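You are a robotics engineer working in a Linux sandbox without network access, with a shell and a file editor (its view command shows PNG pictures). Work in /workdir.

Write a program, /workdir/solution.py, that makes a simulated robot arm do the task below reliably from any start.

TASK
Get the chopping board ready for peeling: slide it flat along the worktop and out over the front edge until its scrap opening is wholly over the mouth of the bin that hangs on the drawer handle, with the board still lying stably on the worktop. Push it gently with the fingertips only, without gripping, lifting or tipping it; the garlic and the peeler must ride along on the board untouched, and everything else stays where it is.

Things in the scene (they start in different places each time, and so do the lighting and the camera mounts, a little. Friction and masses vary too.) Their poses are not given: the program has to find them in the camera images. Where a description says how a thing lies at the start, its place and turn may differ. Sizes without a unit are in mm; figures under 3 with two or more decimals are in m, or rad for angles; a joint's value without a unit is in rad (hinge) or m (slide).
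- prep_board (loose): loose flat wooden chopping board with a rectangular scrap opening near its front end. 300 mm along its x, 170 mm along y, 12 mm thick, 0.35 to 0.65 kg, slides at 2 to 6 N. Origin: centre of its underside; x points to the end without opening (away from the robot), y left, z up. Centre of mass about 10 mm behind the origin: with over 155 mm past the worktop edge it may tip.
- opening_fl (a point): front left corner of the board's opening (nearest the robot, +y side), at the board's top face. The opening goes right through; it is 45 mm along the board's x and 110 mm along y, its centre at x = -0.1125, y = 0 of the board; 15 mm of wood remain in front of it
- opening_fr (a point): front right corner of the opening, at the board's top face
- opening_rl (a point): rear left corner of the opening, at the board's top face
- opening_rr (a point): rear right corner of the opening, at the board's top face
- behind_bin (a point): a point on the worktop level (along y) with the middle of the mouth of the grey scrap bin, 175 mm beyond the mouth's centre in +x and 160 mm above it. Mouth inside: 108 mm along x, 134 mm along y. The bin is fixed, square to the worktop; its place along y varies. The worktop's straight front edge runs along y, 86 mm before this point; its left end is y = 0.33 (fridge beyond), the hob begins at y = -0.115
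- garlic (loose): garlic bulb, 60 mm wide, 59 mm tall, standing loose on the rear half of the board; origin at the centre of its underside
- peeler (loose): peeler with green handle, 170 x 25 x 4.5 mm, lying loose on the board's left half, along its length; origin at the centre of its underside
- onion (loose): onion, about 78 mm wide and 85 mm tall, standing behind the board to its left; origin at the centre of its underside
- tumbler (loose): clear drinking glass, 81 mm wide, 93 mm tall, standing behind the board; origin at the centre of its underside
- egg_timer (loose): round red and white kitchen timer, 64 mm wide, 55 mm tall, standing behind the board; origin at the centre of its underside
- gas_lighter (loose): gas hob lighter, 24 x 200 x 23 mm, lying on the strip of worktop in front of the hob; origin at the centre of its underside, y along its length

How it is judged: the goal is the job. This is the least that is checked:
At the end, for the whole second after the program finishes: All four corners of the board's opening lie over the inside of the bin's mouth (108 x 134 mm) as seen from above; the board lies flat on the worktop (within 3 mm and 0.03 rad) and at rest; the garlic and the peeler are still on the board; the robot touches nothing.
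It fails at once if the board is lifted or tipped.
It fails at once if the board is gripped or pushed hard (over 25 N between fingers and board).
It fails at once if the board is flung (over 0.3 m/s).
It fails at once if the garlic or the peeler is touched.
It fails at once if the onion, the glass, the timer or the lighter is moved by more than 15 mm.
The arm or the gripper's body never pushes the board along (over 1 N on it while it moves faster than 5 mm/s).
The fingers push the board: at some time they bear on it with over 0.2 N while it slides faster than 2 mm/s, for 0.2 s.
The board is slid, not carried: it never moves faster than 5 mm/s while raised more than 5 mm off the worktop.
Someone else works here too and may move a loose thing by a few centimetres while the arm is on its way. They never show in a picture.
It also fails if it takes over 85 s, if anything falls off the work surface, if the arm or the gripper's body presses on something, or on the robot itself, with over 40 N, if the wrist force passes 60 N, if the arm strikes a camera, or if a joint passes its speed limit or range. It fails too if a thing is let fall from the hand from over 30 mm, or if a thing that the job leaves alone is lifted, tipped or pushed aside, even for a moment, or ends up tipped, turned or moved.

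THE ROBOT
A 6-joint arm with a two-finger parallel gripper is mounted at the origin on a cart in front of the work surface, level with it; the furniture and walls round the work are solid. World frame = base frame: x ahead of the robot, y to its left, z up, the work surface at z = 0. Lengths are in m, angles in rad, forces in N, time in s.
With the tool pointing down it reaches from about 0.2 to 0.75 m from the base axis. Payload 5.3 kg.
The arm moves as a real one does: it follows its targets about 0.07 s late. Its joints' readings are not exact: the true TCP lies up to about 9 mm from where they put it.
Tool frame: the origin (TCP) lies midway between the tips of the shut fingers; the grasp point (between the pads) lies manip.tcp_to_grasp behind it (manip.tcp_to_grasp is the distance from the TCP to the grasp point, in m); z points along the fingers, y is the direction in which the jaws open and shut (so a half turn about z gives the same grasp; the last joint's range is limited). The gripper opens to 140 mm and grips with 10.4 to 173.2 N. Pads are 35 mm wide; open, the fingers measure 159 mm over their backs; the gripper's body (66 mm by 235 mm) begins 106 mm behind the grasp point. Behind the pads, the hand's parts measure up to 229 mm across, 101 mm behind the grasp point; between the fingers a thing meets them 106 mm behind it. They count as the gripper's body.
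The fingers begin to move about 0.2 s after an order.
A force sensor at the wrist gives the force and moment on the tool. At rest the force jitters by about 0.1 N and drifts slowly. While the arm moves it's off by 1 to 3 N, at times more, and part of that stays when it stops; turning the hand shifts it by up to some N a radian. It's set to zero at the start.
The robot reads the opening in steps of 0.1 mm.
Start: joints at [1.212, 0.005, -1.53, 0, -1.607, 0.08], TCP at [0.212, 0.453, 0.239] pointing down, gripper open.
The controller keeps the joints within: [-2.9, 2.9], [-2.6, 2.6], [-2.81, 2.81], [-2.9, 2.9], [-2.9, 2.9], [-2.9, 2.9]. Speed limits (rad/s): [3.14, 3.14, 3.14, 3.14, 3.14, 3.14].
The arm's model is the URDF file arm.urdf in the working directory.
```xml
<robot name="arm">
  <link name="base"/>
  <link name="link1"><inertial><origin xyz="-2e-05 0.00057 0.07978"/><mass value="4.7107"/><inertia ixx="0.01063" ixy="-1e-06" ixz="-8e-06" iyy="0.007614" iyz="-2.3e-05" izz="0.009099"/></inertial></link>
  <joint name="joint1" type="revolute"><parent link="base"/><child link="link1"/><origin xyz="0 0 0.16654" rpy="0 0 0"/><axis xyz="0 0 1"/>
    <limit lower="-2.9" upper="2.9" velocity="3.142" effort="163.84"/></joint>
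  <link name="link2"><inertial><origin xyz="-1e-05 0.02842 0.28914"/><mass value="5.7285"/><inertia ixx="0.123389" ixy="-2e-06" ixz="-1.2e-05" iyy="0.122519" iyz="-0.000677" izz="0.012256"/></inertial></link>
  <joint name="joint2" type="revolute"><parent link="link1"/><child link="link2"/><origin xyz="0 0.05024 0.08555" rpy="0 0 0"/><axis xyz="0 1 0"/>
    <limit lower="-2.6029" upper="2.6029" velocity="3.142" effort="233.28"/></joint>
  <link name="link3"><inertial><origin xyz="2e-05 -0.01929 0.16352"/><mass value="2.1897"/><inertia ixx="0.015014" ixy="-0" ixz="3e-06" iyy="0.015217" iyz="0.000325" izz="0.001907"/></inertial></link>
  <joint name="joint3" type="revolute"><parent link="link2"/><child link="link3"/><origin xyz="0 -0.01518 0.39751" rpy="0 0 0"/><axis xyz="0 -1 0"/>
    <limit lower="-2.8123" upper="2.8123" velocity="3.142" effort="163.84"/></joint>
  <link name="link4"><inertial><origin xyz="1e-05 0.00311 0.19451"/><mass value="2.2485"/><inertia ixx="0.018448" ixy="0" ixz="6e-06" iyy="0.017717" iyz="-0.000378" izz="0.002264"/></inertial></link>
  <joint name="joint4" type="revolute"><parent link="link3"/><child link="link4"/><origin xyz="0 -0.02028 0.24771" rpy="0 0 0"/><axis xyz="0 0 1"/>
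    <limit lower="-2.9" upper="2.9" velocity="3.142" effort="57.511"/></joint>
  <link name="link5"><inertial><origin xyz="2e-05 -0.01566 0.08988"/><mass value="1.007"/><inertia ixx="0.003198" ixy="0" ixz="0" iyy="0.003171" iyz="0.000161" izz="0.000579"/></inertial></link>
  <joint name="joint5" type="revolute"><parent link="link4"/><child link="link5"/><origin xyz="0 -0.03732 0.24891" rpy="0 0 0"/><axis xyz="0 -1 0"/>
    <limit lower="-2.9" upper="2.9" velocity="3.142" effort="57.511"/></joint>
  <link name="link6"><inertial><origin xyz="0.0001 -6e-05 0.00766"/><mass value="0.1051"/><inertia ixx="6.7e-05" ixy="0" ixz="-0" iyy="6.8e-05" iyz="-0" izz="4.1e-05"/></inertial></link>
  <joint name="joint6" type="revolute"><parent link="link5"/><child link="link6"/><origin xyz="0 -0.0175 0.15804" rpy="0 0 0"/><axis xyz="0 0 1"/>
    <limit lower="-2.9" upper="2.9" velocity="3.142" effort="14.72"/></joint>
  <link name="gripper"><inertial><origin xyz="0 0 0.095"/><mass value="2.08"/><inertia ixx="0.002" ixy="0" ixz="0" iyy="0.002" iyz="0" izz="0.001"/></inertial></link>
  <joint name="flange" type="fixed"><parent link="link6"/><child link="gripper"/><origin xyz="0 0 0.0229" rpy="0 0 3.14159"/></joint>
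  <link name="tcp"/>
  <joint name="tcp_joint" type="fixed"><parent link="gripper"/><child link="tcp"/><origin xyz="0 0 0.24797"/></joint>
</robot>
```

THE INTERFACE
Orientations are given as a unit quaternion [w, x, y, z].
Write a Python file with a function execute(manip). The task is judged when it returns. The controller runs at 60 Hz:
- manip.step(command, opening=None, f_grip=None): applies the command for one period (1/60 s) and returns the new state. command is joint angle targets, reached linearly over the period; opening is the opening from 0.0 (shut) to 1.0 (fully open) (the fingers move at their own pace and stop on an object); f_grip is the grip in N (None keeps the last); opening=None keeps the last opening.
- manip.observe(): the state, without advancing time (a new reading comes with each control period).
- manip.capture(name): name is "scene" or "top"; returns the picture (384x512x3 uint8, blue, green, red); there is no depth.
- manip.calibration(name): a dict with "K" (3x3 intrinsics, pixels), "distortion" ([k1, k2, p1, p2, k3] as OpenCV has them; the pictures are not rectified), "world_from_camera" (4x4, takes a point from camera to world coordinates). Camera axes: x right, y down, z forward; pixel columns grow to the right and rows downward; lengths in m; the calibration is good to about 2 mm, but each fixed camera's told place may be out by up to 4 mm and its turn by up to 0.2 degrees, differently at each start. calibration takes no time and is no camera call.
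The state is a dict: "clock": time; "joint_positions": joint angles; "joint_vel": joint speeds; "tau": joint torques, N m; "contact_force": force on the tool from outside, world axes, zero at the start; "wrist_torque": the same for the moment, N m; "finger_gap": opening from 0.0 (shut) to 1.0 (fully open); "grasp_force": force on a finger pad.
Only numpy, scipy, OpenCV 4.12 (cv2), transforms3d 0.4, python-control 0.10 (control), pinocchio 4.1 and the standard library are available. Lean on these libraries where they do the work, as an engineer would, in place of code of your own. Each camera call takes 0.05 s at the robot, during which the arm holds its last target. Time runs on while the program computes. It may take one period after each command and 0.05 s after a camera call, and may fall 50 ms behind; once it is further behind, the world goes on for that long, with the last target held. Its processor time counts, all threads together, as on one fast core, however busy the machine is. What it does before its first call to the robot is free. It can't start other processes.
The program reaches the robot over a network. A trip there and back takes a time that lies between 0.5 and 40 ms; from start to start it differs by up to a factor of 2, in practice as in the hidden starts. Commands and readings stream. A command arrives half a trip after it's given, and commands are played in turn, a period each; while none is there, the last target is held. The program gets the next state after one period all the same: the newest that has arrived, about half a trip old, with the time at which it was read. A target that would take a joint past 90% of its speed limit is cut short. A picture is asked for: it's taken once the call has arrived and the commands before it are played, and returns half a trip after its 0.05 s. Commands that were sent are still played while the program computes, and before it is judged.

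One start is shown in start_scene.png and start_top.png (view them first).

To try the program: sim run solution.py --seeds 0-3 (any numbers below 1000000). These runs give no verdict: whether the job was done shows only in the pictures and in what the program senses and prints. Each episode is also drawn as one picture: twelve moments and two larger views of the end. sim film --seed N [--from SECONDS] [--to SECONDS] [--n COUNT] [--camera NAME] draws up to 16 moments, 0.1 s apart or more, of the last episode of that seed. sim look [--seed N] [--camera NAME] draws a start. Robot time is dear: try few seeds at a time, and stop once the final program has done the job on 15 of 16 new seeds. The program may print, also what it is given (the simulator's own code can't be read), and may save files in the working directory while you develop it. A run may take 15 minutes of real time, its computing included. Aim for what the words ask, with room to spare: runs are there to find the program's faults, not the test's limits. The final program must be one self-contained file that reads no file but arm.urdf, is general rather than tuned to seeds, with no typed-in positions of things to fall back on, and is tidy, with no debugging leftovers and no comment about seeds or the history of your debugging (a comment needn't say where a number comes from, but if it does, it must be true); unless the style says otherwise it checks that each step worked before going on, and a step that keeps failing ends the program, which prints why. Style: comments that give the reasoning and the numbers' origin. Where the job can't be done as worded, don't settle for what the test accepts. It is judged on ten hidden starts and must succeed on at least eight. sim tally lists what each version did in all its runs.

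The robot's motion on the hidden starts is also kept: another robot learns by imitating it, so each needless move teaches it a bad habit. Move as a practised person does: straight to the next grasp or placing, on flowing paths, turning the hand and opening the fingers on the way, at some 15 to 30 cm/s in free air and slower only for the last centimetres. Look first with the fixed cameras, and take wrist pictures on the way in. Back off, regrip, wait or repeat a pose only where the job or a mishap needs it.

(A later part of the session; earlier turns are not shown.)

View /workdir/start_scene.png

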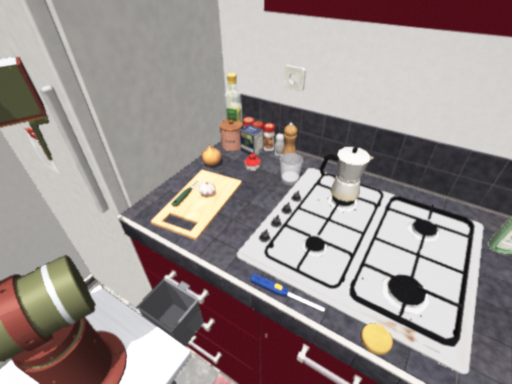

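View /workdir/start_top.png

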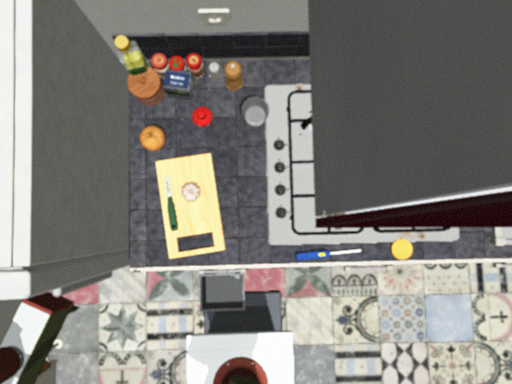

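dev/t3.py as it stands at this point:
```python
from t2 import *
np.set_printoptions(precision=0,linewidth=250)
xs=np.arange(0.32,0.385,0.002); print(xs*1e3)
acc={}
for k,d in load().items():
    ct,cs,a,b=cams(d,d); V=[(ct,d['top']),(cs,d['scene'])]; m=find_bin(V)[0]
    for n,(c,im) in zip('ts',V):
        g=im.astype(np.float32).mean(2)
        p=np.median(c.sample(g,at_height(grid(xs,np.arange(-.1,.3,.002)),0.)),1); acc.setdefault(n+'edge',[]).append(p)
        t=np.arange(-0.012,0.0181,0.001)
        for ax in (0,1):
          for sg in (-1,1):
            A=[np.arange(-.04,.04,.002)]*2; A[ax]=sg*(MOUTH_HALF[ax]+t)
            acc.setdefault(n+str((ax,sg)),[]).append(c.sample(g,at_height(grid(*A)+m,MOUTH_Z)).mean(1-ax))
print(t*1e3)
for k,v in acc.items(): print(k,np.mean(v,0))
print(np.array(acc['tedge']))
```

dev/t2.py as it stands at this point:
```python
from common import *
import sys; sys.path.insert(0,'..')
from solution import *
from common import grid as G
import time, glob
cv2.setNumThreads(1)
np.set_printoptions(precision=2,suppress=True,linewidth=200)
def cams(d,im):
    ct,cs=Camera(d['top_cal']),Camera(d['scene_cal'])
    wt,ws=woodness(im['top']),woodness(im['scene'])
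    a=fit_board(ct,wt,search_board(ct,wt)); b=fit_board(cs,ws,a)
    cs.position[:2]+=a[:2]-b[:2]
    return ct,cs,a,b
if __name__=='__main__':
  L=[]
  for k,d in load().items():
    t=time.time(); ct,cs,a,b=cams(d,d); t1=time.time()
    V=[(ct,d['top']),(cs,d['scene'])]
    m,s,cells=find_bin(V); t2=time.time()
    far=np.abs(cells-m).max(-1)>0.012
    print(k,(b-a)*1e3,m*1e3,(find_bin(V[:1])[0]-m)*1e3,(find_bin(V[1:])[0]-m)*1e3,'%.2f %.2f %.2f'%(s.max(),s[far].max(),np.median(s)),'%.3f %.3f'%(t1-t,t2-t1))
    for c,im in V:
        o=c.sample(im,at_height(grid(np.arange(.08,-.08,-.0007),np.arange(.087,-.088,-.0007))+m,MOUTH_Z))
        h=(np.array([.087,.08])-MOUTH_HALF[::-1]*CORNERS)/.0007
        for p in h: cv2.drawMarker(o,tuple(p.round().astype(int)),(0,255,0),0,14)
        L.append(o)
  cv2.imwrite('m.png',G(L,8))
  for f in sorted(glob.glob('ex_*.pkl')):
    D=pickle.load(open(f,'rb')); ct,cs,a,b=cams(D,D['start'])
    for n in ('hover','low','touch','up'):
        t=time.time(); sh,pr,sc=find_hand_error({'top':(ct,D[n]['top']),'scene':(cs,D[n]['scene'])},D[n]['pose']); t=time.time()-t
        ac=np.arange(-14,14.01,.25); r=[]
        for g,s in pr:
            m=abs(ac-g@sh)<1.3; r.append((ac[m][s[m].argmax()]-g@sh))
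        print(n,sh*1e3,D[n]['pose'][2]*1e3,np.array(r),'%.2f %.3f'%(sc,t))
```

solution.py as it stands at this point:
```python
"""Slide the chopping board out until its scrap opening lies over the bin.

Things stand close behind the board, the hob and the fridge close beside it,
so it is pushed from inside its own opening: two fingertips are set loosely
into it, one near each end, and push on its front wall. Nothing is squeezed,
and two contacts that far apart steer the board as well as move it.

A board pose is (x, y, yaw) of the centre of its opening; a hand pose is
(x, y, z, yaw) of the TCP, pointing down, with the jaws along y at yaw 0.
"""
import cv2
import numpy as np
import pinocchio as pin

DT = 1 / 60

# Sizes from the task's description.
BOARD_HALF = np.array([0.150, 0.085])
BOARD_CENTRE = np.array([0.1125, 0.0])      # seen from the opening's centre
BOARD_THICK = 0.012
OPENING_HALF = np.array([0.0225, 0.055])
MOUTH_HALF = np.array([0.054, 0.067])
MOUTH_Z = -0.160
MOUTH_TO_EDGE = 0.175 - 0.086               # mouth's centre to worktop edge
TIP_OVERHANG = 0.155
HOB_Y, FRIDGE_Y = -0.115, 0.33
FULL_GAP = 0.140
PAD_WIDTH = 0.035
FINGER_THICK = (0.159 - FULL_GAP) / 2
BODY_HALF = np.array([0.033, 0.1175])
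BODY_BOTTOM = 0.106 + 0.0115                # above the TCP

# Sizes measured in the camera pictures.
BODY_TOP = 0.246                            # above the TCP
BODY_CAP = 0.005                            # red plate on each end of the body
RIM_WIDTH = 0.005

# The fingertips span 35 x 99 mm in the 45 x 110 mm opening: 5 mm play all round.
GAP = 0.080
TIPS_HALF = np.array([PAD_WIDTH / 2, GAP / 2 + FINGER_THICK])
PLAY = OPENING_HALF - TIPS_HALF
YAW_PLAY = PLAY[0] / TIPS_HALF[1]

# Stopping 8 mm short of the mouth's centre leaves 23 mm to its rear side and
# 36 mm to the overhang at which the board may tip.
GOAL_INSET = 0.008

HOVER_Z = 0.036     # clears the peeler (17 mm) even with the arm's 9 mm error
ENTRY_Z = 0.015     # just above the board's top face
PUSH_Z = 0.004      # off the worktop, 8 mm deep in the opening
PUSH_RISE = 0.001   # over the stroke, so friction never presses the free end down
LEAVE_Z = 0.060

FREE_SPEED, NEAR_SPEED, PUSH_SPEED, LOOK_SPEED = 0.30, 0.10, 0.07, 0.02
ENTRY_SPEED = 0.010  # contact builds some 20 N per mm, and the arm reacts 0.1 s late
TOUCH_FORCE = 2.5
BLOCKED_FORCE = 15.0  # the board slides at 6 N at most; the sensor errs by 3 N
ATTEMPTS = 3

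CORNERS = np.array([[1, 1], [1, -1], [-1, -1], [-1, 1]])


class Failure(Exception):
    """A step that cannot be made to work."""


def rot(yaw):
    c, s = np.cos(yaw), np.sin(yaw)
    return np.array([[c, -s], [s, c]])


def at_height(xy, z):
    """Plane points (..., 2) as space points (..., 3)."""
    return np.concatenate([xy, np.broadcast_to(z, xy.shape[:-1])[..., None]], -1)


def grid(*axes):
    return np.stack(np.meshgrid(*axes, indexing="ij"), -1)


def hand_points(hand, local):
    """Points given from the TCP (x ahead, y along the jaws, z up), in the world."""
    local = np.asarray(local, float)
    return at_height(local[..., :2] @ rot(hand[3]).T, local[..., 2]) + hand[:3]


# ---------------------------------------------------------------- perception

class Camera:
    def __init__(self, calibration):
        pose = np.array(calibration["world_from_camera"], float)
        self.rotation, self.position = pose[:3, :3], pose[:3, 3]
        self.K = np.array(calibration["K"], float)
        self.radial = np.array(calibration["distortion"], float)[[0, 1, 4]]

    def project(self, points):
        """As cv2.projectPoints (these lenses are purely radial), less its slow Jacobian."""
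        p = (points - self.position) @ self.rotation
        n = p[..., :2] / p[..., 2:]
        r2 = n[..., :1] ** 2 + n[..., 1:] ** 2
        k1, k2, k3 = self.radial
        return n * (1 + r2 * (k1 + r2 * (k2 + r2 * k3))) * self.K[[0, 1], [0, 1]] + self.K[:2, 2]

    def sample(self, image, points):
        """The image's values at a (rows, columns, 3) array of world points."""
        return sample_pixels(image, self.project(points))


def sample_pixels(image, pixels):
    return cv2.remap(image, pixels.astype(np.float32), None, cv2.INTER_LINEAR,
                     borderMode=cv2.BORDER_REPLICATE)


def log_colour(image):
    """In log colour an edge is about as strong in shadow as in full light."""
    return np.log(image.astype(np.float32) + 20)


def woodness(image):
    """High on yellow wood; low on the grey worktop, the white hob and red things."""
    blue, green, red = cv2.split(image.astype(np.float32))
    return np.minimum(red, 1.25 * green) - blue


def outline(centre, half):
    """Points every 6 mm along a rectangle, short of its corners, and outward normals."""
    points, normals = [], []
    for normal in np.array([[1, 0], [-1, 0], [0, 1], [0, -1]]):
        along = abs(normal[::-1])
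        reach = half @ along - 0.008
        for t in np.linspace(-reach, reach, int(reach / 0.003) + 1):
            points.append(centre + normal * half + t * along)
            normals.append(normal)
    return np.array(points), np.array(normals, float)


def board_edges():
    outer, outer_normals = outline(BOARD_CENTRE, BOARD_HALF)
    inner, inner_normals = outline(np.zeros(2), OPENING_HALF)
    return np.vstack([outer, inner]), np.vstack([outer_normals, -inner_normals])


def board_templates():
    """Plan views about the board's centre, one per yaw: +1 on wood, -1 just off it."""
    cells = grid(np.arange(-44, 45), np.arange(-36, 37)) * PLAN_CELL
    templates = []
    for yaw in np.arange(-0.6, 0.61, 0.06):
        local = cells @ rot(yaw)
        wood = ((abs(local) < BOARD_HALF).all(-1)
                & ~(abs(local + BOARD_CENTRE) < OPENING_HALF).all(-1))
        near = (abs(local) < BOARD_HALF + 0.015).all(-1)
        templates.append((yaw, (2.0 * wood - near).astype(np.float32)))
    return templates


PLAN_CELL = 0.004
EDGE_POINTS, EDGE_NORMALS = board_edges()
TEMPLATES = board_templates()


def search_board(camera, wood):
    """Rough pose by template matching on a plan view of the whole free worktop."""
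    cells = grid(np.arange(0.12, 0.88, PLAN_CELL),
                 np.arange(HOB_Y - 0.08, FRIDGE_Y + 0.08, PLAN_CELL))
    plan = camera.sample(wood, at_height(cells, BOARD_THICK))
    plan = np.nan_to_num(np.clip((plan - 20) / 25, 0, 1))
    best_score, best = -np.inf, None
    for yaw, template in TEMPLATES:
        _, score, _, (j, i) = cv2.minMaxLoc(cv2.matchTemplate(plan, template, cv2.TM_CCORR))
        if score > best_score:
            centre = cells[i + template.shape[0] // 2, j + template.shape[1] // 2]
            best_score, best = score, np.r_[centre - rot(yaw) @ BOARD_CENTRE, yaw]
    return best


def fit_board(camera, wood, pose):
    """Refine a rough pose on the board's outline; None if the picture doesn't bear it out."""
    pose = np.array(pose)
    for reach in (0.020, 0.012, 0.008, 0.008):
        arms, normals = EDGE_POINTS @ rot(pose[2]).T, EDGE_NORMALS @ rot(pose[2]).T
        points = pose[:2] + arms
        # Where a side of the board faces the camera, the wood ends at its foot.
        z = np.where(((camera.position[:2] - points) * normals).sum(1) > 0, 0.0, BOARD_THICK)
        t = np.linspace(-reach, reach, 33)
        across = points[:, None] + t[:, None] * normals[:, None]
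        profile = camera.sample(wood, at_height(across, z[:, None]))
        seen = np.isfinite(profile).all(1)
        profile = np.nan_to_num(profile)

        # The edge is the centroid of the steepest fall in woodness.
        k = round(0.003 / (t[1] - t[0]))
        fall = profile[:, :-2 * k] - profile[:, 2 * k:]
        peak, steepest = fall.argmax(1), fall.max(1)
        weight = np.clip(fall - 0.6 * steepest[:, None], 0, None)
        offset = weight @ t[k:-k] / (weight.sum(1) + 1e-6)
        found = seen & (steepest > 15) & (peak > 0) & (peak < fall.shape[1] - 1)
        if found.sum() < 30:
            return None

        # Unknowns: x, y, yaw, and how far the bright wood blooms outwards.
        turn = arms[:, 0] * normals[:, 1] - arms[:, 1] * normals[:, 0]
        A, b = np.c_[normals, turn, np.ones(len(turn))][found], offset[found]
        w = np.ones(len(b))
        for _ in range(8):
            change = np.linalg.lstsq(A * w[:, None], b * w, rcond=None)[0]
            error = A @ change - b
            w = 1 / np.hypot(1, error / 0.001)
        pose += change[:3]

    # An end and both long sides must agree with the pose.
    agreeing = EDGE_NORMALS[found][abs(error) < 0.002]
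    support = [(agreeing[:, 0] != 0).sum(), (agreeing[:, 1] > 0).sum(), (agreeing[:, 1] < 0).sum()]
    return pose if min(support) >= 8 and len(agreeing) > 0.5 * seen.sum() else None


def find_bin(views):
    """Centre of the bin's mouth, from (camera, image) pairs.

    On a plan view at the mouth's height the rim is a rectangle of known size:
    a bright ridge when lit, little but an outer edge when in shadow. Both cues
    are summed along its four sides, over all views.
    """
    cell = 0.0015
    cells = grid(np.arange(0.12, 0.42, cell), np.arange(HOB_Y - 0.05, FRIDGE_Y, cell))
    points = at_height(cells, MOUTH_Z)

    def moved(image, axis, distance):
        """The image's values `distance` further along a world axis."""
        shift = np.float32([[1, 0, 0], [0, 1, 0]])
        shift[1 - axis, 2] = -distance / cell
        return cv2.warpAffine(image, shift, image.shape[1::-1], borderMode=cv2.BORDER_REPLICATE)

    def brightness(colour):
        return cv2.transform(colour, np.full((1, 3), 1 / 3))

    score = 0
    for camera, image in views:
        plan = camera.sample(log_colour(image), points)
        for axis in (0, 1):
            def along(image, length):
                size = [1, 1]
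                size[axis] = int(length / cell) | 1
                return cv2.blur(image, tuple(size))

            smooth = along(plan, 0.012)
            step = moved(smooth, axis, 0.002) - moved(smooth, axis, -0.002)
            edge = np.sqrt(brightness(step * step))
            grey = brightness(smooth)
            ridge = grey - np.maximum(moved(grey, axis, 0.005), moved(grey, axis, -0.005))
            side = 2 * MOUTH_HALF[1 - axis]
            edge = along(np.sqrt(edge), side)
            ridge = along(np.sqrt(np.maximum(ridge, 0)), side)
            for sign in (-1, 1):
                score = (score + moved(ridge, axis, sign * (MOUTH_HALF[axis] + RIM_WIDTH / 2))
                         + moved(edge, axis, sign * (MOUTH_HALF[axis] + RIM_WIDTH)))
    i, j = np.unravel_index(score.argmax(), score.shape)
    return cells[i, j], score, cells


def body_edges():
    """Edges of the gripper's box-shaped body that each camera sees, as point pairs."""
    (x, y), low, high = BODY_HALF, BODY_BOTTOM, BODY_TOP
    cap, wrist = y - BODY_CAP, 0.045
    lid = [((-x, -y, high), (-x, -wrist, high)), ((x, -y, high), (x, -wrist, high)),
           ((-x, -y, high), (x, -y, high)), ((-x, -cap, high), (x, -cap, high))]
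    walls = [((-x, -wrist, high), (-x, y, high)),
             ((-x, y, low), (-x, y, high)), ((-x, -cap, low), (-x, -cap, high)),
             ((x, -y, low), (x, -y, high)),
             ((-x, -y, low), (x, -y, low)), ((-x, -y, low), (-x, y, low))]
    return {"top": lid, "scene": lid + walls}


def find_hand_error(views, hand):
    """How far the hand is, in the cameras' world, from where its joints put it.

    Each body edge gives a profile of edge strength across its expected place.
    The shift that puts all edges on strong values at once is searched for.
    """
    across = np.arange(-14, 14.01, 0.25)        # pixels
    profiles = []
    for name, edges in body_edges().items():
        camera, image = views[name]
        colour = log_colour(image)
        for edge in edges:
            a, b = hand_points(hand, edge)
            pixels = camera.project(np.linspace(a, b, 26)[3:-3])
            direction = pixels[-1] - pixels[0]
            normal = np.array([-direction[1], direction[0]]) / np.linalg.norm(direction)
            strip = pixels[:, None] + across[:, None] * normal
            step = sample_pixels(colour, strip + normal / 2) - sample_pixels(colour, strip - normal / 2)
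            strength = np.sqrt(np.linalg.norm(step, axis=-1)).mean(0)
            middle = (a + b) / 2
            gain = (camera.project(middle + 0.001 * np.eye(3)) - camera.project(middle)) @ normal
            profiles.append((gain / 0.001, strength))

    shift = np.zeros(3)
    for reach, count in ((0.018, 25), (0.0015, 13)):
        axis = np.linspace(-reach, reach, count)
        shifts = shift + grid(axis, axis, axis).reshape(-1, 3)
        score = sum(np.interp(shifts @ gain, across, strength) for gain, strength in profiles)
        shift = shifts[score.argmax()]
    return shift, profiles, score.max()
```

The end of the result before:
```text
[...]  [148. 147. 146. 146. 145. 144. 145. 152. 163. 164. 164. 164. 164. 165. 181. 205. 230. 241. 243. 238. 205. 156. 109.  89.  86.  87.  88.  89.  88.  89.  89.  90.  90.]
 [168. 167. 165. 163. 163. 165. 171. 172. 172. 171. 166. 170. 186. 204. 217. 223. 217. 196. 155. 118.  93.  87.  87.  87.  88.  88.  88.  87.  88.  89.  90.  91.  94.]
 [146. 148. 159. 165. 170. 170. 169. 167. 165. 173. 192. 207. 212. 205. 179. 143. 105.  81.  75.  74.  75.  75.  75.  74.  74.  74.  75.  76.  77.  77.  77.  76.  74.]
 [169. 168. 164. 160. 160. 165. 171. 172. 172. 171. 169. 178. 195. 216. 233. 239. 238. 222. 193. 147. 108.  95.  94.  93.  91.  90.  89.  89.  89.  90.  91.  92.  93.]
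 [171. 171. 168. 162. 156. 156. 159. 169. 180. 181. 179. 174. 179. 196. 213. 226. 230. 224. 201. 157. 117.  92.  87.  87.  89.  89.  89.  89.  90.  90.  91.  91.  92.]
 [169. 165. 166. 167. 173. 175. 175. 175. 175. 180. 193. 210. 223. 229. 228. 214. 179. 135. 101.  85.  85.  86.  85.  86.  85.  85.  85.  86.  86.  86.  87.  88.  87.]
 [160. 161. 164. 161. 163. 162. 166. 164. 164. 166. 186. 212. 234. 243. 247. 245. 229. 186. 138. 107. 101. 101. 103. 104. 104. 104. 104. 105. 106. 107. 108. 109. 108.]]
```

```bash
cd /workdir; python - <<'E'
s=open('solution.py').read()
a=s.index('def find_bin(views)'); b=s.index('def body_edges')
s=s[:a]+'''def find_worktop_edge(camera, image):
    """x of the front edge: the one line where pale trim meets dark worktop all the way along."""
    xs = np.arange(0.20, 0.60, 0.001)
    cells = grid(xs, np.arange(HOB_Y, FRIDGE_Y, 0.004))
    grey = camera.sample(log_colour(image), at_height(cells, 0.0)).mean(-1)
    fall = np.percentile(grey[:-6] - grey[6:], 40, axis=1)
    if fall.max() < 0.2:
        raise Failure("the worktop's front edge is not to be seen")
    return xs[fall.argmax() + 3] - TRIM_WIDTH


def find_bin(views, edge_x):
    """Centre of the bin's mouth, from (camera, image) pairs.

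    On a plan view at the mouth's height the rim is a rectangle of known size:
    a bright ridge when lit, little but an outer edge when in shadow. Both cues
    are summed along its four sides, over all views.
    """
    cell = 0.001
    xs = np.arange(-0.08, 0.08, cell)
    cells = grid(edge_x - MOUTH_TO_EDGE + xs, np.arange(HOB_Y - 0.05, FRIDGE_Y, cell))

    def further(image, axis, distance):
        shift = np.float32([[1, 0, 0], [0, 1, 0]])
        shift[1 - axis, 2] = -distance / cell
        return cv2.warpAffine(image, shift, image.shape[1::-1], borderMode=cv2.BORDER_REPLICATE)

    def along_side(image, axis, length):
        size = [1, 1]
        size[axis] = int(length / cell) | 1
        return cv2.blur(image, tuple(size))

    score = 0
    for camera, image in views:
        plan = camera.sample(log_colour(image), at_height(cells, MOUTH_Z))
        for axis in (0, 1):
            smooth = along_side(plan, axis, 0.012)
            step = further(smooth, axis, 0.002) - further(smooth, axis, -0.002)
            grey = smooth.mean(-1)
            ridge = grey - np.maximum(further(grey, axis, 0.006), further(grey, axis, -0.006))
            # Square roots favour a faint line of full length over a strong short one.
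            side = 2 * MOUTH_HALF[1 - axis]
            edge = along_side(np.sqrt(np.sqrt((step * step).mean(-1))), axis, side)
            ridge = along_side(np.sqrt(np.maximum(ridge, 0)), axis, side)
            for sign in (-1, 1):
                score = (score + further(ridge, axis, sign * (MOUTH_HALF[axis] + RIM_WIDTH / 2))
                         + further(edge, axis, sign * (MOUTH_HALF[axis] + RIM_WIDTH)))
    near = abs(xs) < 0.007      # the bin hangs at a known distance from the edge
    score, cells = score[near], cells[near]
    return cells[np.unravel_index(score.argmax(), score.shape)], score, cells


'''+s[b:]
s=s.replace("RIM_WIDTH = 0.005\n","RIM_WIDTH = 0.007\nTRIM_WIDTH = 0.015                          # pale strip along the worktop's edge\n")
open('solution.py','w').write(s)
E
cd dev; sed -i "s/m,s,cells=find_bin(V)/e=find_worktop_edge(ct,d['top']); print('%.1f'%(e*1e3-89),end=' '); m,s,cells=find_bin(V,e)/; s/find_bin(V\[:1\])/find_bin(V[:1],e)/; s/find_bin(V\[1:\])/find_bin(V[1:],e)/" t2.py; python t2.py | head -16
sed -i "s/find_bin(V)/find_bin(V,find_worktop_edge(ct,d['top']))/" t3.py; python t3.py | head -12
```

View /workdir/dev/m.png

```text
255.0 0 [ 0.33  3.62 -3.69] [255.  16.] [1. 1.] [-2. -1.] 4.78 3.27 1.78 0.027 0.068
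250.0 1 [ 6.64 -2.93  2.65] [251.  89.] [1. 0.] [ 0. -1.] 4.56 3.52 1.91 0.023 0.047
256.0 2 [-3.71  4.58  2.55] [251.  74.] [6. 1.] [0. 0.] 4.66 4.10 2.01 0.023 0.052
252.0 3 [2.38 6.15 1.9 ] [252.  60.] [ 1. -4.] [-7.  0.] 5.26 3.67 1.91 0.022 0.046
249.0 4 [2.9  2.75 6.81] [249.  83.] [1. 3.] [-1.  0.] 4.51 3.29 1.87 0.022 0.045
252.0 5 [4.6  3.4  3.98] [253. 101.] [1. 2.] [-2. -2.] 5.62 4.22 2.29 0.021 0.043
253.0 6 [4.4  6.32 3.19] [254. 100.] [1. 0.] [-1. -1.] 5.50 4.10 1.85 0.021 0.047
255.0 7 [-1.16  2.97 -5.6 ] [256.  52.] [1. 1.] [-7.  0.] 5.43 3.79 1.98 0.024 0.050
251.0 8 [7.25 3.99 3.97] [252.  27.] [0. 4.] [-6.  0.] 5.45 3.89 1.82 0.025 0.048
258.0 9 [-2.23  4.81  3.42] [258.  90.] [ 2. -6.] [-2. -1.] 5.16 3.70 2.20 0.020 0.044
253.0 10 [5.32 4.22 2.48] [253.  82.] [2. 2.] [  -3. -247.] 3.87 2.92 1.74 0.020 0.045
246.0 11 [ 3.17  3.19 -2.23] [248.  34.] [0. 3.] [ 0. -1.] 5.03 3.94 1.93 0.021 0.047
254.0 12 [ 0.77 -2.36  3.04] [255.  38.] [0. 2.] [-1. -1.] 5.67 4.33 1.92 0.021 0.046
254.0 13 [-0.61  3.88  0.26] [256.  52.] [1. 0.] [-1. -1.] 5.22 3.50 1.90 0.024 0.047
250.0 14 [ 4.07  2.34 -0.35] [251.  82.] [ 1. -1.] [-8.  0.] 4.17 2.89 1.82 0.020 0.044
251.0 15 [ 5.4  -1.32 -4.99] [251. 101.] [1. 1.] [ 0. -1.] 5.30 3.57 2.05 0.020 0.043
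[320. 322. 324. 326. 328. 330. 332. 334. 336. 338. 340. 342. 344. 346. 348. 350. 352. 354. 356. 358. 360. 362. 364. 366. 368. 370. 372. 374. 376. 378. 380. 382. 384.]
[-12. -11. -10.  -9.  -8.  -7.  -6.  -5.  -4.  -3.  -2.  -1.   0.   1.   2.   3.   4.   5.   6.   7.   8.   9.  10.  11.  12.  13.  14.  15.  16.  17.  18.]
tedge [161. 161. 162. 160. 160. 161. 164. 166. 168. 170. 176. 187. 201. 214. 222. 224. 215. 192. 161. 131. 109.  95.  90.  89.  89.  89.  89.  90.  90.  91.  91.  91.  91.]
t(0, -1) [ 47.  47.  48.  49.  50.  53.  60.  69.  79.  93. 107. 120. 131. 138. 143. 143. 137. 130. 121. 110.  98.  89.  82.  76.  73.  71.  71.  71.  71.  71.  71.]
t(0, 1) [182. 182. 181. 181. 180. 180. 179. 178. 176. 174. 171. 169. 166. 162. 159. 156. 155. 154. 153. 153. 155. 159. 165. 172. 179. 186. 190. 192. 193. 192. 189.]
t(1, -1) [138. 136. 134. 133. 131. 130. 128. 129. 131. 135. 140. 145. 150. 154. 155. 153. 150. 145. 138. 131. 124. 119. 114. 111. 110. 110. 110. 111. 112. 112. 113.]
t(1, 1) [ 88.  80.  72.  65.  60.  56.  54.  53.  54.  59.  66.  76.  87. 101. 114. 127. 136. 145. 151. 153. 155. 155. 157. 159. 161. 163. 165. 166. 168. 168. 168.]
sedge [ 44.  44.  45.  45.  48.  54.  67.  90. 122. 156. 188. 211. 225. 230. 225. 212. 189. 163. 138. 119. 108. 104. 103. 102. 102. 103. 103. 104. 104. 105. 105. 105. 104.]
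s(0, -1) [ 98.  98.  98.  98.  98.  98.  98.  99. 100. 103. 107. 114. 124. 135. 146. 155. 159. 159. 155. 146. 135. 125. 117. 114. 117. 126. 138. 153. 169. 186. 203.]
s(0, 1) [ 77.  77.  77.  77.  78.  78.  79.  82.  86.  93. 102. 113. 124. 135. 145. 152. 158. 163. 167. 171. 175. 178. 181. 182. 181. 178. 173. 166. 157. 149. 140.]
s(1, -1) [131. 131. 131. 131. 131. 132. 132. 133. 134. 137. 140. 145. 151. 157. 162. 166. 168. 166. 160. 151. 138. 125. 110.  98.  87.  80.  75.  72.  71.  71.  71.]
s(1, 1) [ 75.  75.  75.  75.  76.  78.  81.  86.  92. 101. 110. 121. 131. 140. 147. 152. 154. 153. 150. 146. 141. 136. 131. 127. 125. 123. 122. 121. 121. 122. 122.]
```

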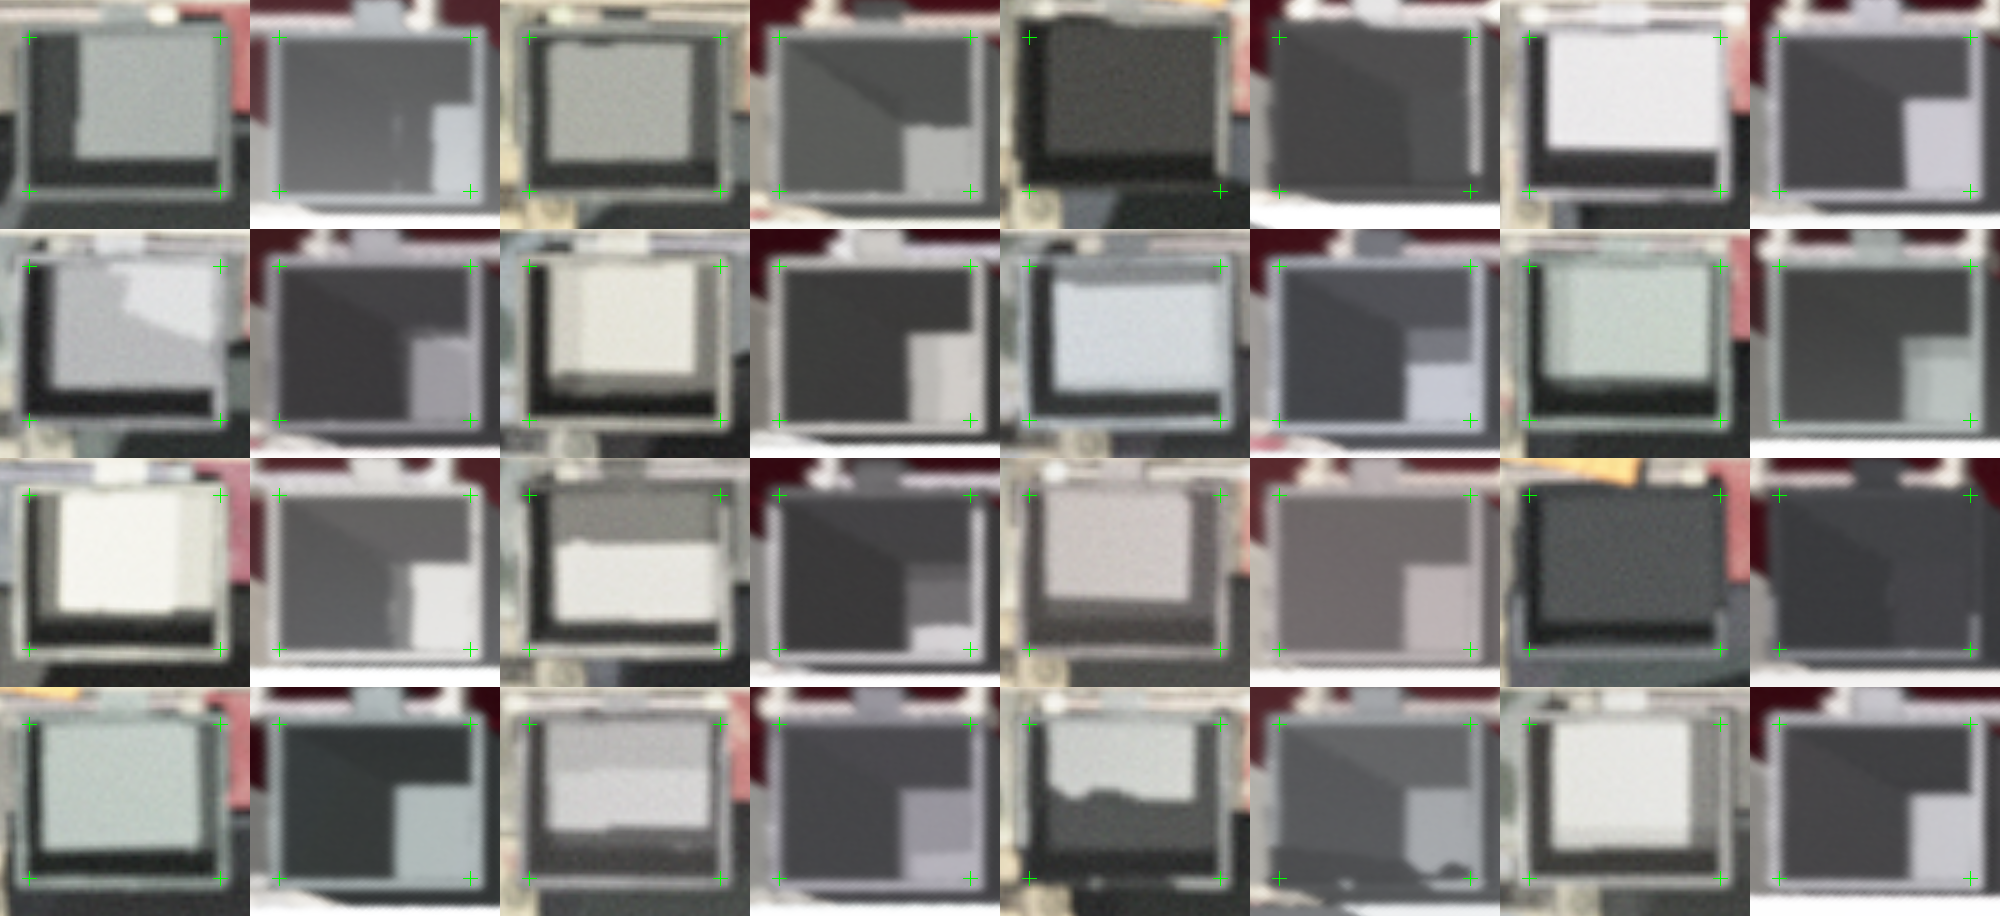

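```bash
cd /workdir; python - <<'E'
s=open('solution.py').read()
s=s.replace('''    near = abs(xs) < 0.007      # the bin hangs at a known distance from the edge
    score, cells = score[near], cells[near]
    return cells[np.unravel_index(score.argmax(), score.shape)], score, cells
''','''    # The bin hangs at a known distance from the edge, which leaves y to be found.
    score = score[abs(xs) < 0.004].max(0)
    if score.max() < 1.5 * np.median(score):
        raise Failure("the bin is not to be seen")
    return np.array([edge_x - MOUTH_TO_EDGE, cells[0, score.argmax(), 1]])
''')
s=s.replace("    return shift, profiles, score.max()\n",'''    return shift if abs(shift).max() < 0.018 else None


# -------------------------------------------------------------------- motion

class Arm:
    """Moves the hand along smooth paths given in the cameras' world."""

    def __init__(self, manip):
        self.manip = manip
        self.model = pin.buildModelFromUrdf("arm.urdf")
        self.data = self.model.createData()
        self.tcp = self.model.getFrameId("tcp")
        self.error = np.zeros(4)        # hand pose as seen, less hand pose by the joints
        self.speed = 0.0
        state = manip.observe()
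        self.joint_target = np.array(state["joint_positions"], float)
        self.forces = deque([state["contact_force"]], maxlen=12)

    def pose_at(self, joints):
        pin.framesForwardKinematics(self.model, self.data, np.array(joints, float))
        tcp = self.data.oMf[self.tcp]
        return np.r_[tcp.translation, np.arctan2(tcp.rotation[1, 0], tcp.rotation[0, 0])] + self.error

    def target(self):
        return self.pose_at(self.joint_target)

    def pose(self):
        return self.pose_at(self.manip.observe()["joint_positions"])

    def joint_origins(self):
        self.pose()
        return np.array([joint.translation for joint in self.data.oMi])

    def command(self, pose):
        """One period towards a pose; Newton steps from the last target keep the arm's posture."""
        pose = pose - self.error
        goal = pin.rpy.rpyToMatrix(np.pi, 0.0, pose[3])
        q = self.joint_target.copy()
        for _ in range(10):
            pin.framesForwardKinematics(self.model, self.data, q)
            tcp = self.data.oMf[self.tcp]
            miss = np.r_[pose[:3] - tcp.translation, pin.log3(goal @ tcp.rotation.T)]
            if abs(miss).max() < 1e-6:
                break
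            jacobian = pin.computeFrameJacobian(self.model, self.data, q, self.tcp,
                                                pin.LOCAL_WORLD_ALIGNED)
            q += np.linalg.solve(jacobian, miss)
        else:
            raise Failure("the hand cannot reach %s" % pose.round(3))
        self.joint_target = q
        self.forces.append(self.manip.step(q, opening=GAP / FULL_GAP)["contact_force"])

    def follow(self, controls, speed, end_speed=0.0, stop_if=None):
        """Run along the Bezier curve from the present target through `controls`.

        Returns False if `stop_if` cut the move short.
        """
        controls = np.vstack([self.target(), *controls])
        path = BPoly(controls[:, None], [0, 1])(np.linspace(0, 1, 400))
        # A turn counts as the way that the ends of the body travel.
        steps = np.linalg.norm(np.diff(path, axis=0) * [1, 1, 1, BODY_HALF[1]], axis=1)
        s = np.r_[0, np.cumsum(steps)]
        acceleration = 2 * max(speed, NEAR_SPEED)     # full speed in half a second
        v = np.sqrt(np.minimum(self.speed ** 2 + 2 * acceleration * s,
                               end_speed ** 2 + 2 * acceleration * (s[-1] - s))).clip(1e-4, speed)
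        t = np.r_[0, np.cumsum(2 * steps / (v[1:] + v[:-1]))]
        for now in np.linspace(0, t[-1], max(round(t[-1] / DT), 1) + 1)[1:]:
            distance = np.interp(now, t, s) - 0.5 * self.ramp_lag(now, t, v)
            self.command(np.array([np.interp(distance, s, axis) for axis in path.T]))
            if stop_if and stop_if():
                self.speed = 0.0
                return False
        self.speed = end_speed
        return True

    @staticmethod
    def ramp_lag(now, t, v):
        """Twice what linear interpolation overstates the distance by while the speed changes."""
        i = min(np.searchsorted(t, now), len(t) - 1)
        return (v[i] - v[i - 1]) * (now - t[i - 1]) * (t[i] - now) / (t[i] - t[i - 1] + 1e-12)

    def settle(self):
        """Let the arm catch up with its target, which it follows 0.07 s late."""
        for _ in range(4):
            self.command(self.target())

    def usual_force(self):
        return np.median(self.forces, axis=0)


# ---------------------------------------------------------------------- task

def margins(board, mouth):
    """How far the opening lies inside the mouth, and the board's front end short of tipping."""
    opening = board[:2] + (CORNERS * OPENING_HALF) @ rot(board[2]).T
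    wood = board[:2] + (BOARD_CENTRE + CORNERS * BOARD_HALF) @ rot(board[2]).T
    overhang = mouth[0] + MOUTH_TO_EDGE - wood[:, 0].min()
    return (MOUTH_HALF - abs(opening - mouth)).min(), TIP_OVERHANG - overhang


def over(board, z):
    """Hand pose centred on the opening."""
    return np.r_[board[:2], z, board[2]]


class Job:
    def __init__(self, manip):
        self.manip = manip
        self.arm = Arm(manip)
        self.cameras = {name: Camera(manip.calibration(name)) for name in ("top", "scene")}

    def view(self, name):
        return self.cameras[name], self.manip.capture(name)

    def survey(self):
        """Find the board and the bin while the arm is still out of the way."""
        (top, top_image), (scene, scene_image) = views = self.view("top"), self.view("scene")
        board = self.find_board(top_image)
        aslant = fit_board(scene, woodness(scene_image), board)
        if aslant is None:
            raise Failure("the two cameras do not agree on the board")
        # Each camera's told place is some mm out. The top camera's world is
        # taken as the true one, and the board brings the other into line with it.
        scene.position[:2] += board[:2] - aslant[:2]
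        self.mouth = find_bin(views, find_worktop_edge(top, top_image))
        self.goal = np.r_[self.mouth + [GOAL_INSET, 0], 0]
        return board

    def find_board(self, image):
        """The board's pose in a top picture, leaving out what the arm hides."""
        camera = self.cameras["top"]
        hidden = np.zeros(image.shape[:2], np.uint8)
        body = [(*corner, z) for corner in CORNERS * (BODY_HALF + 0.012) for z in (0, BODY_TOP)]
        body = camera.project(hand_points(self.arm.pose(), body))
        cv2.fillConvexPoly(hidden, cv2.convexHull(body.astype(np.int32)), 1)
        links = camera.project(self.arm.joint_origins())
        cv2.polylines(hidden, [links.astype(np.int32)], False, 1, LINK_PIXELS)
        wood = np.where(hidden, np.float32("nan"), woodness(image))
        board = fit_board(camera, wood, search_board(camera, wood))
        if board is None:
            raise Failure("the board is not to be seen")
        return board

    def look(self):
        return self.find_board(self.manip.capture("top"))

    def swing_to(self, board):
        """One curve from the start to just above the opening.

        The hand starts crosswise in front of the fridge, one corner beside the
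        door handle. So it draws back as it turns, passes the fridge, and only
        then comes in over the worktop, from the front and from above.
        """
        start, end = self.arm.target(), over(board, HOVER_Z)
        clear = start + [-0.10, -0.04, 0, -0.4]
        past = np.r_[start[0] - 0.02, end[1], 0.19, end[3]]
        self.arm.follow([clear, past, over(board, 0.15), end], FREE_SPEED)

    def line_up(self):
        """Look from the hover: the board may have been moved, and the joints read wrong."""
        for _ in range(ATTEMPTS):
            self.arm.settle()
            views = {name: self.view(name) for name in ("scene", "top")}
            shift = find_hand_error(views, self.arm.pose())
            if shift is None:
                continue
            self.arm.error[:3] += shift
            board = self.find_board(views["top"][1])
            if board[1] + BODY_HALF[1] > FRIDGE_Y:
                raise Failure("the opening is too near the fridge for the hand")
            miss = over(board, HOVER_Z) - self.arm.target()
            if np.hypot(*miss[:2]) < 0.018 and abs(miss[3]) < 0.1:
                return board
            self.arm.follow([over(board, HOVER_Z)], 1.5 * NEAR_SPEED)
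        raise Failure("the hand could not be lined up with the opening")

    def enter(self, board):
        """Lower the fingertips into the opening; False if they come down on the wood."""
        arm = self.arm
        above = over(board, ENTRY_Z + 0.010)
        arm.follow([above, above, over(board, ENTRY_Z)], NEAR_SPEED, ENTRY_SPEED)
        free = arm.usual_force()[2]
        if arm.follow([over(board, PUSH_Z)], ENTRY_SPEED,
                      stop_if=lambda: arm.forces[-1][2] - free > TOUCH_FORCE):
            return True
        touched = arm.pose()
        arm.command(touched + [0, 0, 0.001, 0])
        if touched[2] > 0.7 * BOARD_THICK:
            return False
        # That was the worktop, which gives the true height.
        arm.error[2] -= touched[2]
        arm.follow([over(board, PUSH_Z)], NEAR_SPEED)
        return True

    def push(self, board):
        """Push the board to the goal in one stroke, aimed anew from a picture near its end.

        Returns the board's last seen pose.
        """
        arm = self.arm
        free = arm.usual_force()

        def stroke(end, end_speed=0.0):
            if not arm.follow([end], PUSH_SPEED, end_speed,
                              lambda: np.linalg.norm(arm.forces[-1] - free) > BLOCKED_FORCE):
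                arm.command(arm.pose())
                print("The board is held up.")
                return False
            return True

        def in_opening(board):
            return np.linalg.norm(board[:2] - arm.pose()[:2]) < 0.015

        start = arm.target()
        end = over(self.goal, PUSH_Z + PUSH_RISE) - [PLAY[0], 0, 0, 0]
        share = 1 - LAST_STRETCH / np.linalg.norm((end - start)[:2])
        if share > 0:
            free_run = stroke(start + share * (end - start), LOOK_SPEED)
            board = self.look()
            if not (free_run and in_opening(board)):
                return board

        for _ in range(ATTEMPTS):
            # The board trails the fingers by some of the play, and will keep
            # doing so: the hand has to go as far as the board still has to.
            hand = arm.pose()
            end[:2] = hand[:2] + self.goal[:2] - board[:2]
            free_run = stroke(end)
            arm.settle()
            board = self.look()
            if self.is_placed(board) or not (free_run and in_opening(board)):
                break
        return board

    def leave(self, board, height):
        """Come off the opening's walls before rising, or friction would lift the board."""
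        here = self.arm.target()
        centre = over(board, here[2])
        if np.linalg.norm((centre - here)[:2]) > 0.015:
            centre = here
        self.arm.follow([centre, centre, centre, np.r_[centre[:2], height, centre[3]]], NEAR_SPEED)

    def is_placed(self, board):
        inside, stable = margins(board, self.mouth)
        return inside > 0.006 and stable > 0.010

    def run(self):
        self.swing_to(self.survey())
        for _ in range(ATTEMPTS):
            board = self.line_up()
            if not self.enter(board):
                print("The fingertips came down on the board.")
                self.arm.follow([over(board, HOVER_Z)], NEAR_SPEED)
                continue
            board = self.push(board)
            self.leave(board, LEAVE_Z)
            self.arm.settle()
            board = self.look()
            if self.is_placed(board):
                inside, stable = margins(board, self.mouth)
                print("Done: the opening is %.0f mm inside the bin's mouth, and the board "
                      "%.0f mm short of tipping." % (1000 * inside, 1000 * stable))
                return
        raise Failure("the opening is not well over the bin after %d attempts" % ATTEMPTS)


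def execute(manip):
    cv2.setNumThreads(1)
    try:
        Job(manip).run()
    except Failure as failure:
        print("Giving up:", failure)
''')
s=s.replace("import cv2\nimport numpy as np\nimport pinocchio as pin\n","from collections import deque\n\nimport cv2\nimport numpy as np\nimport pinocchio as pin\nfrom scipy.interpolate import BPoly, CubicHermiteSpline\n")
s=s.replace("LEAVE_Z = 0.060\n","LEAVE_Z = 0.060\nLAST_STRETCH = 0.035\n").replace("RIM_WIDTH = 0.007\n","RIM_WIDTH = 0.007\nLINK_PIXELS = 66                            # the arm's width in the top picture\n")
a=s.index("    @staticmethod\n    def ramp_lag"); b=s.index("    def settle")
s=s[:a]+s[b:]
s=s.replace('''        for now in np.linspace(0, t[-1], max(round(t[-1] / DT), 1) + 1)[1:]:
            distance = np.interp(now, t, s) - 0.5 * self.ramp_lag(now, t, v)
''','''        periods = np.linspace(0, t[-1], max(round(t[-1] / DT), 1) + 1)[1:]
        for distance in CubicHermiteSpline(t, s, v)(periods):
''').replace("BODY_HALF[1]], axis=1)\n","BODY_HALF[1]], axis=1) + 1e-9\n")
s=s.replace('pose = np.array(calibration["world_from_camera"], float)','pose = np.array(calibration["world_from_camera"], float)')
open('solution.py','w').write(s)
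E
cat > dev/t4.py <<'E'
import sys; sys.path.insert(0,'/workdir')
from solution import *
np.set_printoptions(precision=3,suppress=True)
class M:
    def __init__(s): s.q=np.array([1.212,0.005,-1.53,0,-1.607,0.08]); s.Q=[]
    def observe(s): return dict(joint_positions=s.q,contact_force=np.zeros(3))
    def step(s,q,opening=None): s.q=q; s.Q.append(q); return s.observe()
for b in ([.37,.19,.3],[.46,.19,-.3],[.46,.19,.3],[.46,-.02,.3],[.37,0,-.3],[.42,.08,0]):
    j=Job.__new__(Job); m=M(); j.arm=Arm(m); j.swing_to(np.array(b))
    P=np.array([j.arm.pose_at(q) for q in m.Q]); dh=[];df=[]
    for p in P:
        l=(np.array([.335,.397])-p[:2])@rot(p[3]); dh.append(np.linalg.norm(np.maximum(abs(l)-BODY_HALF,0))-.011)
        c=p[:2]+outline(0,BODY_HALF+[0,0])[0]@rot(p[3]).T; c=np.vstack([c,p[:2]+(CORNERS*BODY_HALF)@rot(p[3]).T]); df.append(np.linalg.norm(np.maximum([.35,.33]-c,0),axis=1).min())
    print(b,len(P)/60,'handle',np.round(dh[0],3),np.round(min(dh),3),np.round(min(dh[30:]),3),'fridge',np.round(df[0],3),np.round(min(df),3),'qd',abs(np.diff(m.Q,axis=0)).max(0)*60,'rmin',np.hypot(P[:,0],P[:,1]).min().round(3))
print(P[::12])
E
python dev/t4.py
```

```text
[0.37, 0.19, 0.3] 2.1 handle 0.006 0.006 0.063 fridge 0.017 0.016 qd [0.784 0.666 0.692 0.    0.561 0.952] rmin 0.347
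[0.46, 0.19, -0.3] 2.35 handle 0.006 0.006 0.028 fridge 0.017 0.0 qd [0.744 0.611 0.625 0.    0.425 1.329] rmin 0.366
[0.46, 0.19, 0.3] 2.283333333333333 handle 0.006 0.006 0.046 fridge 0.017 0.0 qd [0.774 0.65  0.68  0.    0.424 0.945] rmin 0.366
[0.46, -0.02, 0.3] 2.8 handle 0.006 0.006 0.059 fridge 0.017 0.017 qd [1.045 0.724 0.673 0.    0.482 0.735] rmin 0.28
[0.37, 0, -0.3] 2.6333333333333333 handle 0.006 0.006 0.065 fridge 0.017 0.017 qd [1.067 0.684 0.655 0.    0.645 0.942] rmin 0.264
[0.42, 0.08, 0] 2.4833333333333334 handle 0.006 0.006 0.064 fridge 0.017 0.017 qd [0.92  0.679 0.667 0.    0.541 0.91 ] rmin 0.308
[[0.212 0.452 0.238 1.132]
 [0.201 0.446 0.238 1.082]
 [0.182 0.418 0.235 0.944]
 [0.174 0.366 0.228 0.755]
 [0.182 0.311 0.218 0.587]
 [0.201 0.258 0.207 0.439]
 [0.229 0.209 0.193 0.31 ]
 [0.264 0.165 0.177 0.2  ]
 [0.305 0.128 0.157 0.11 ]
 [0.351 0.1   0.131 0.045]
 [0.395 0.084 0.095 0.009]
 [0.417 0.08  0.057 0.   ]
 [0.42  0.08  0.037 0.   ]]
```

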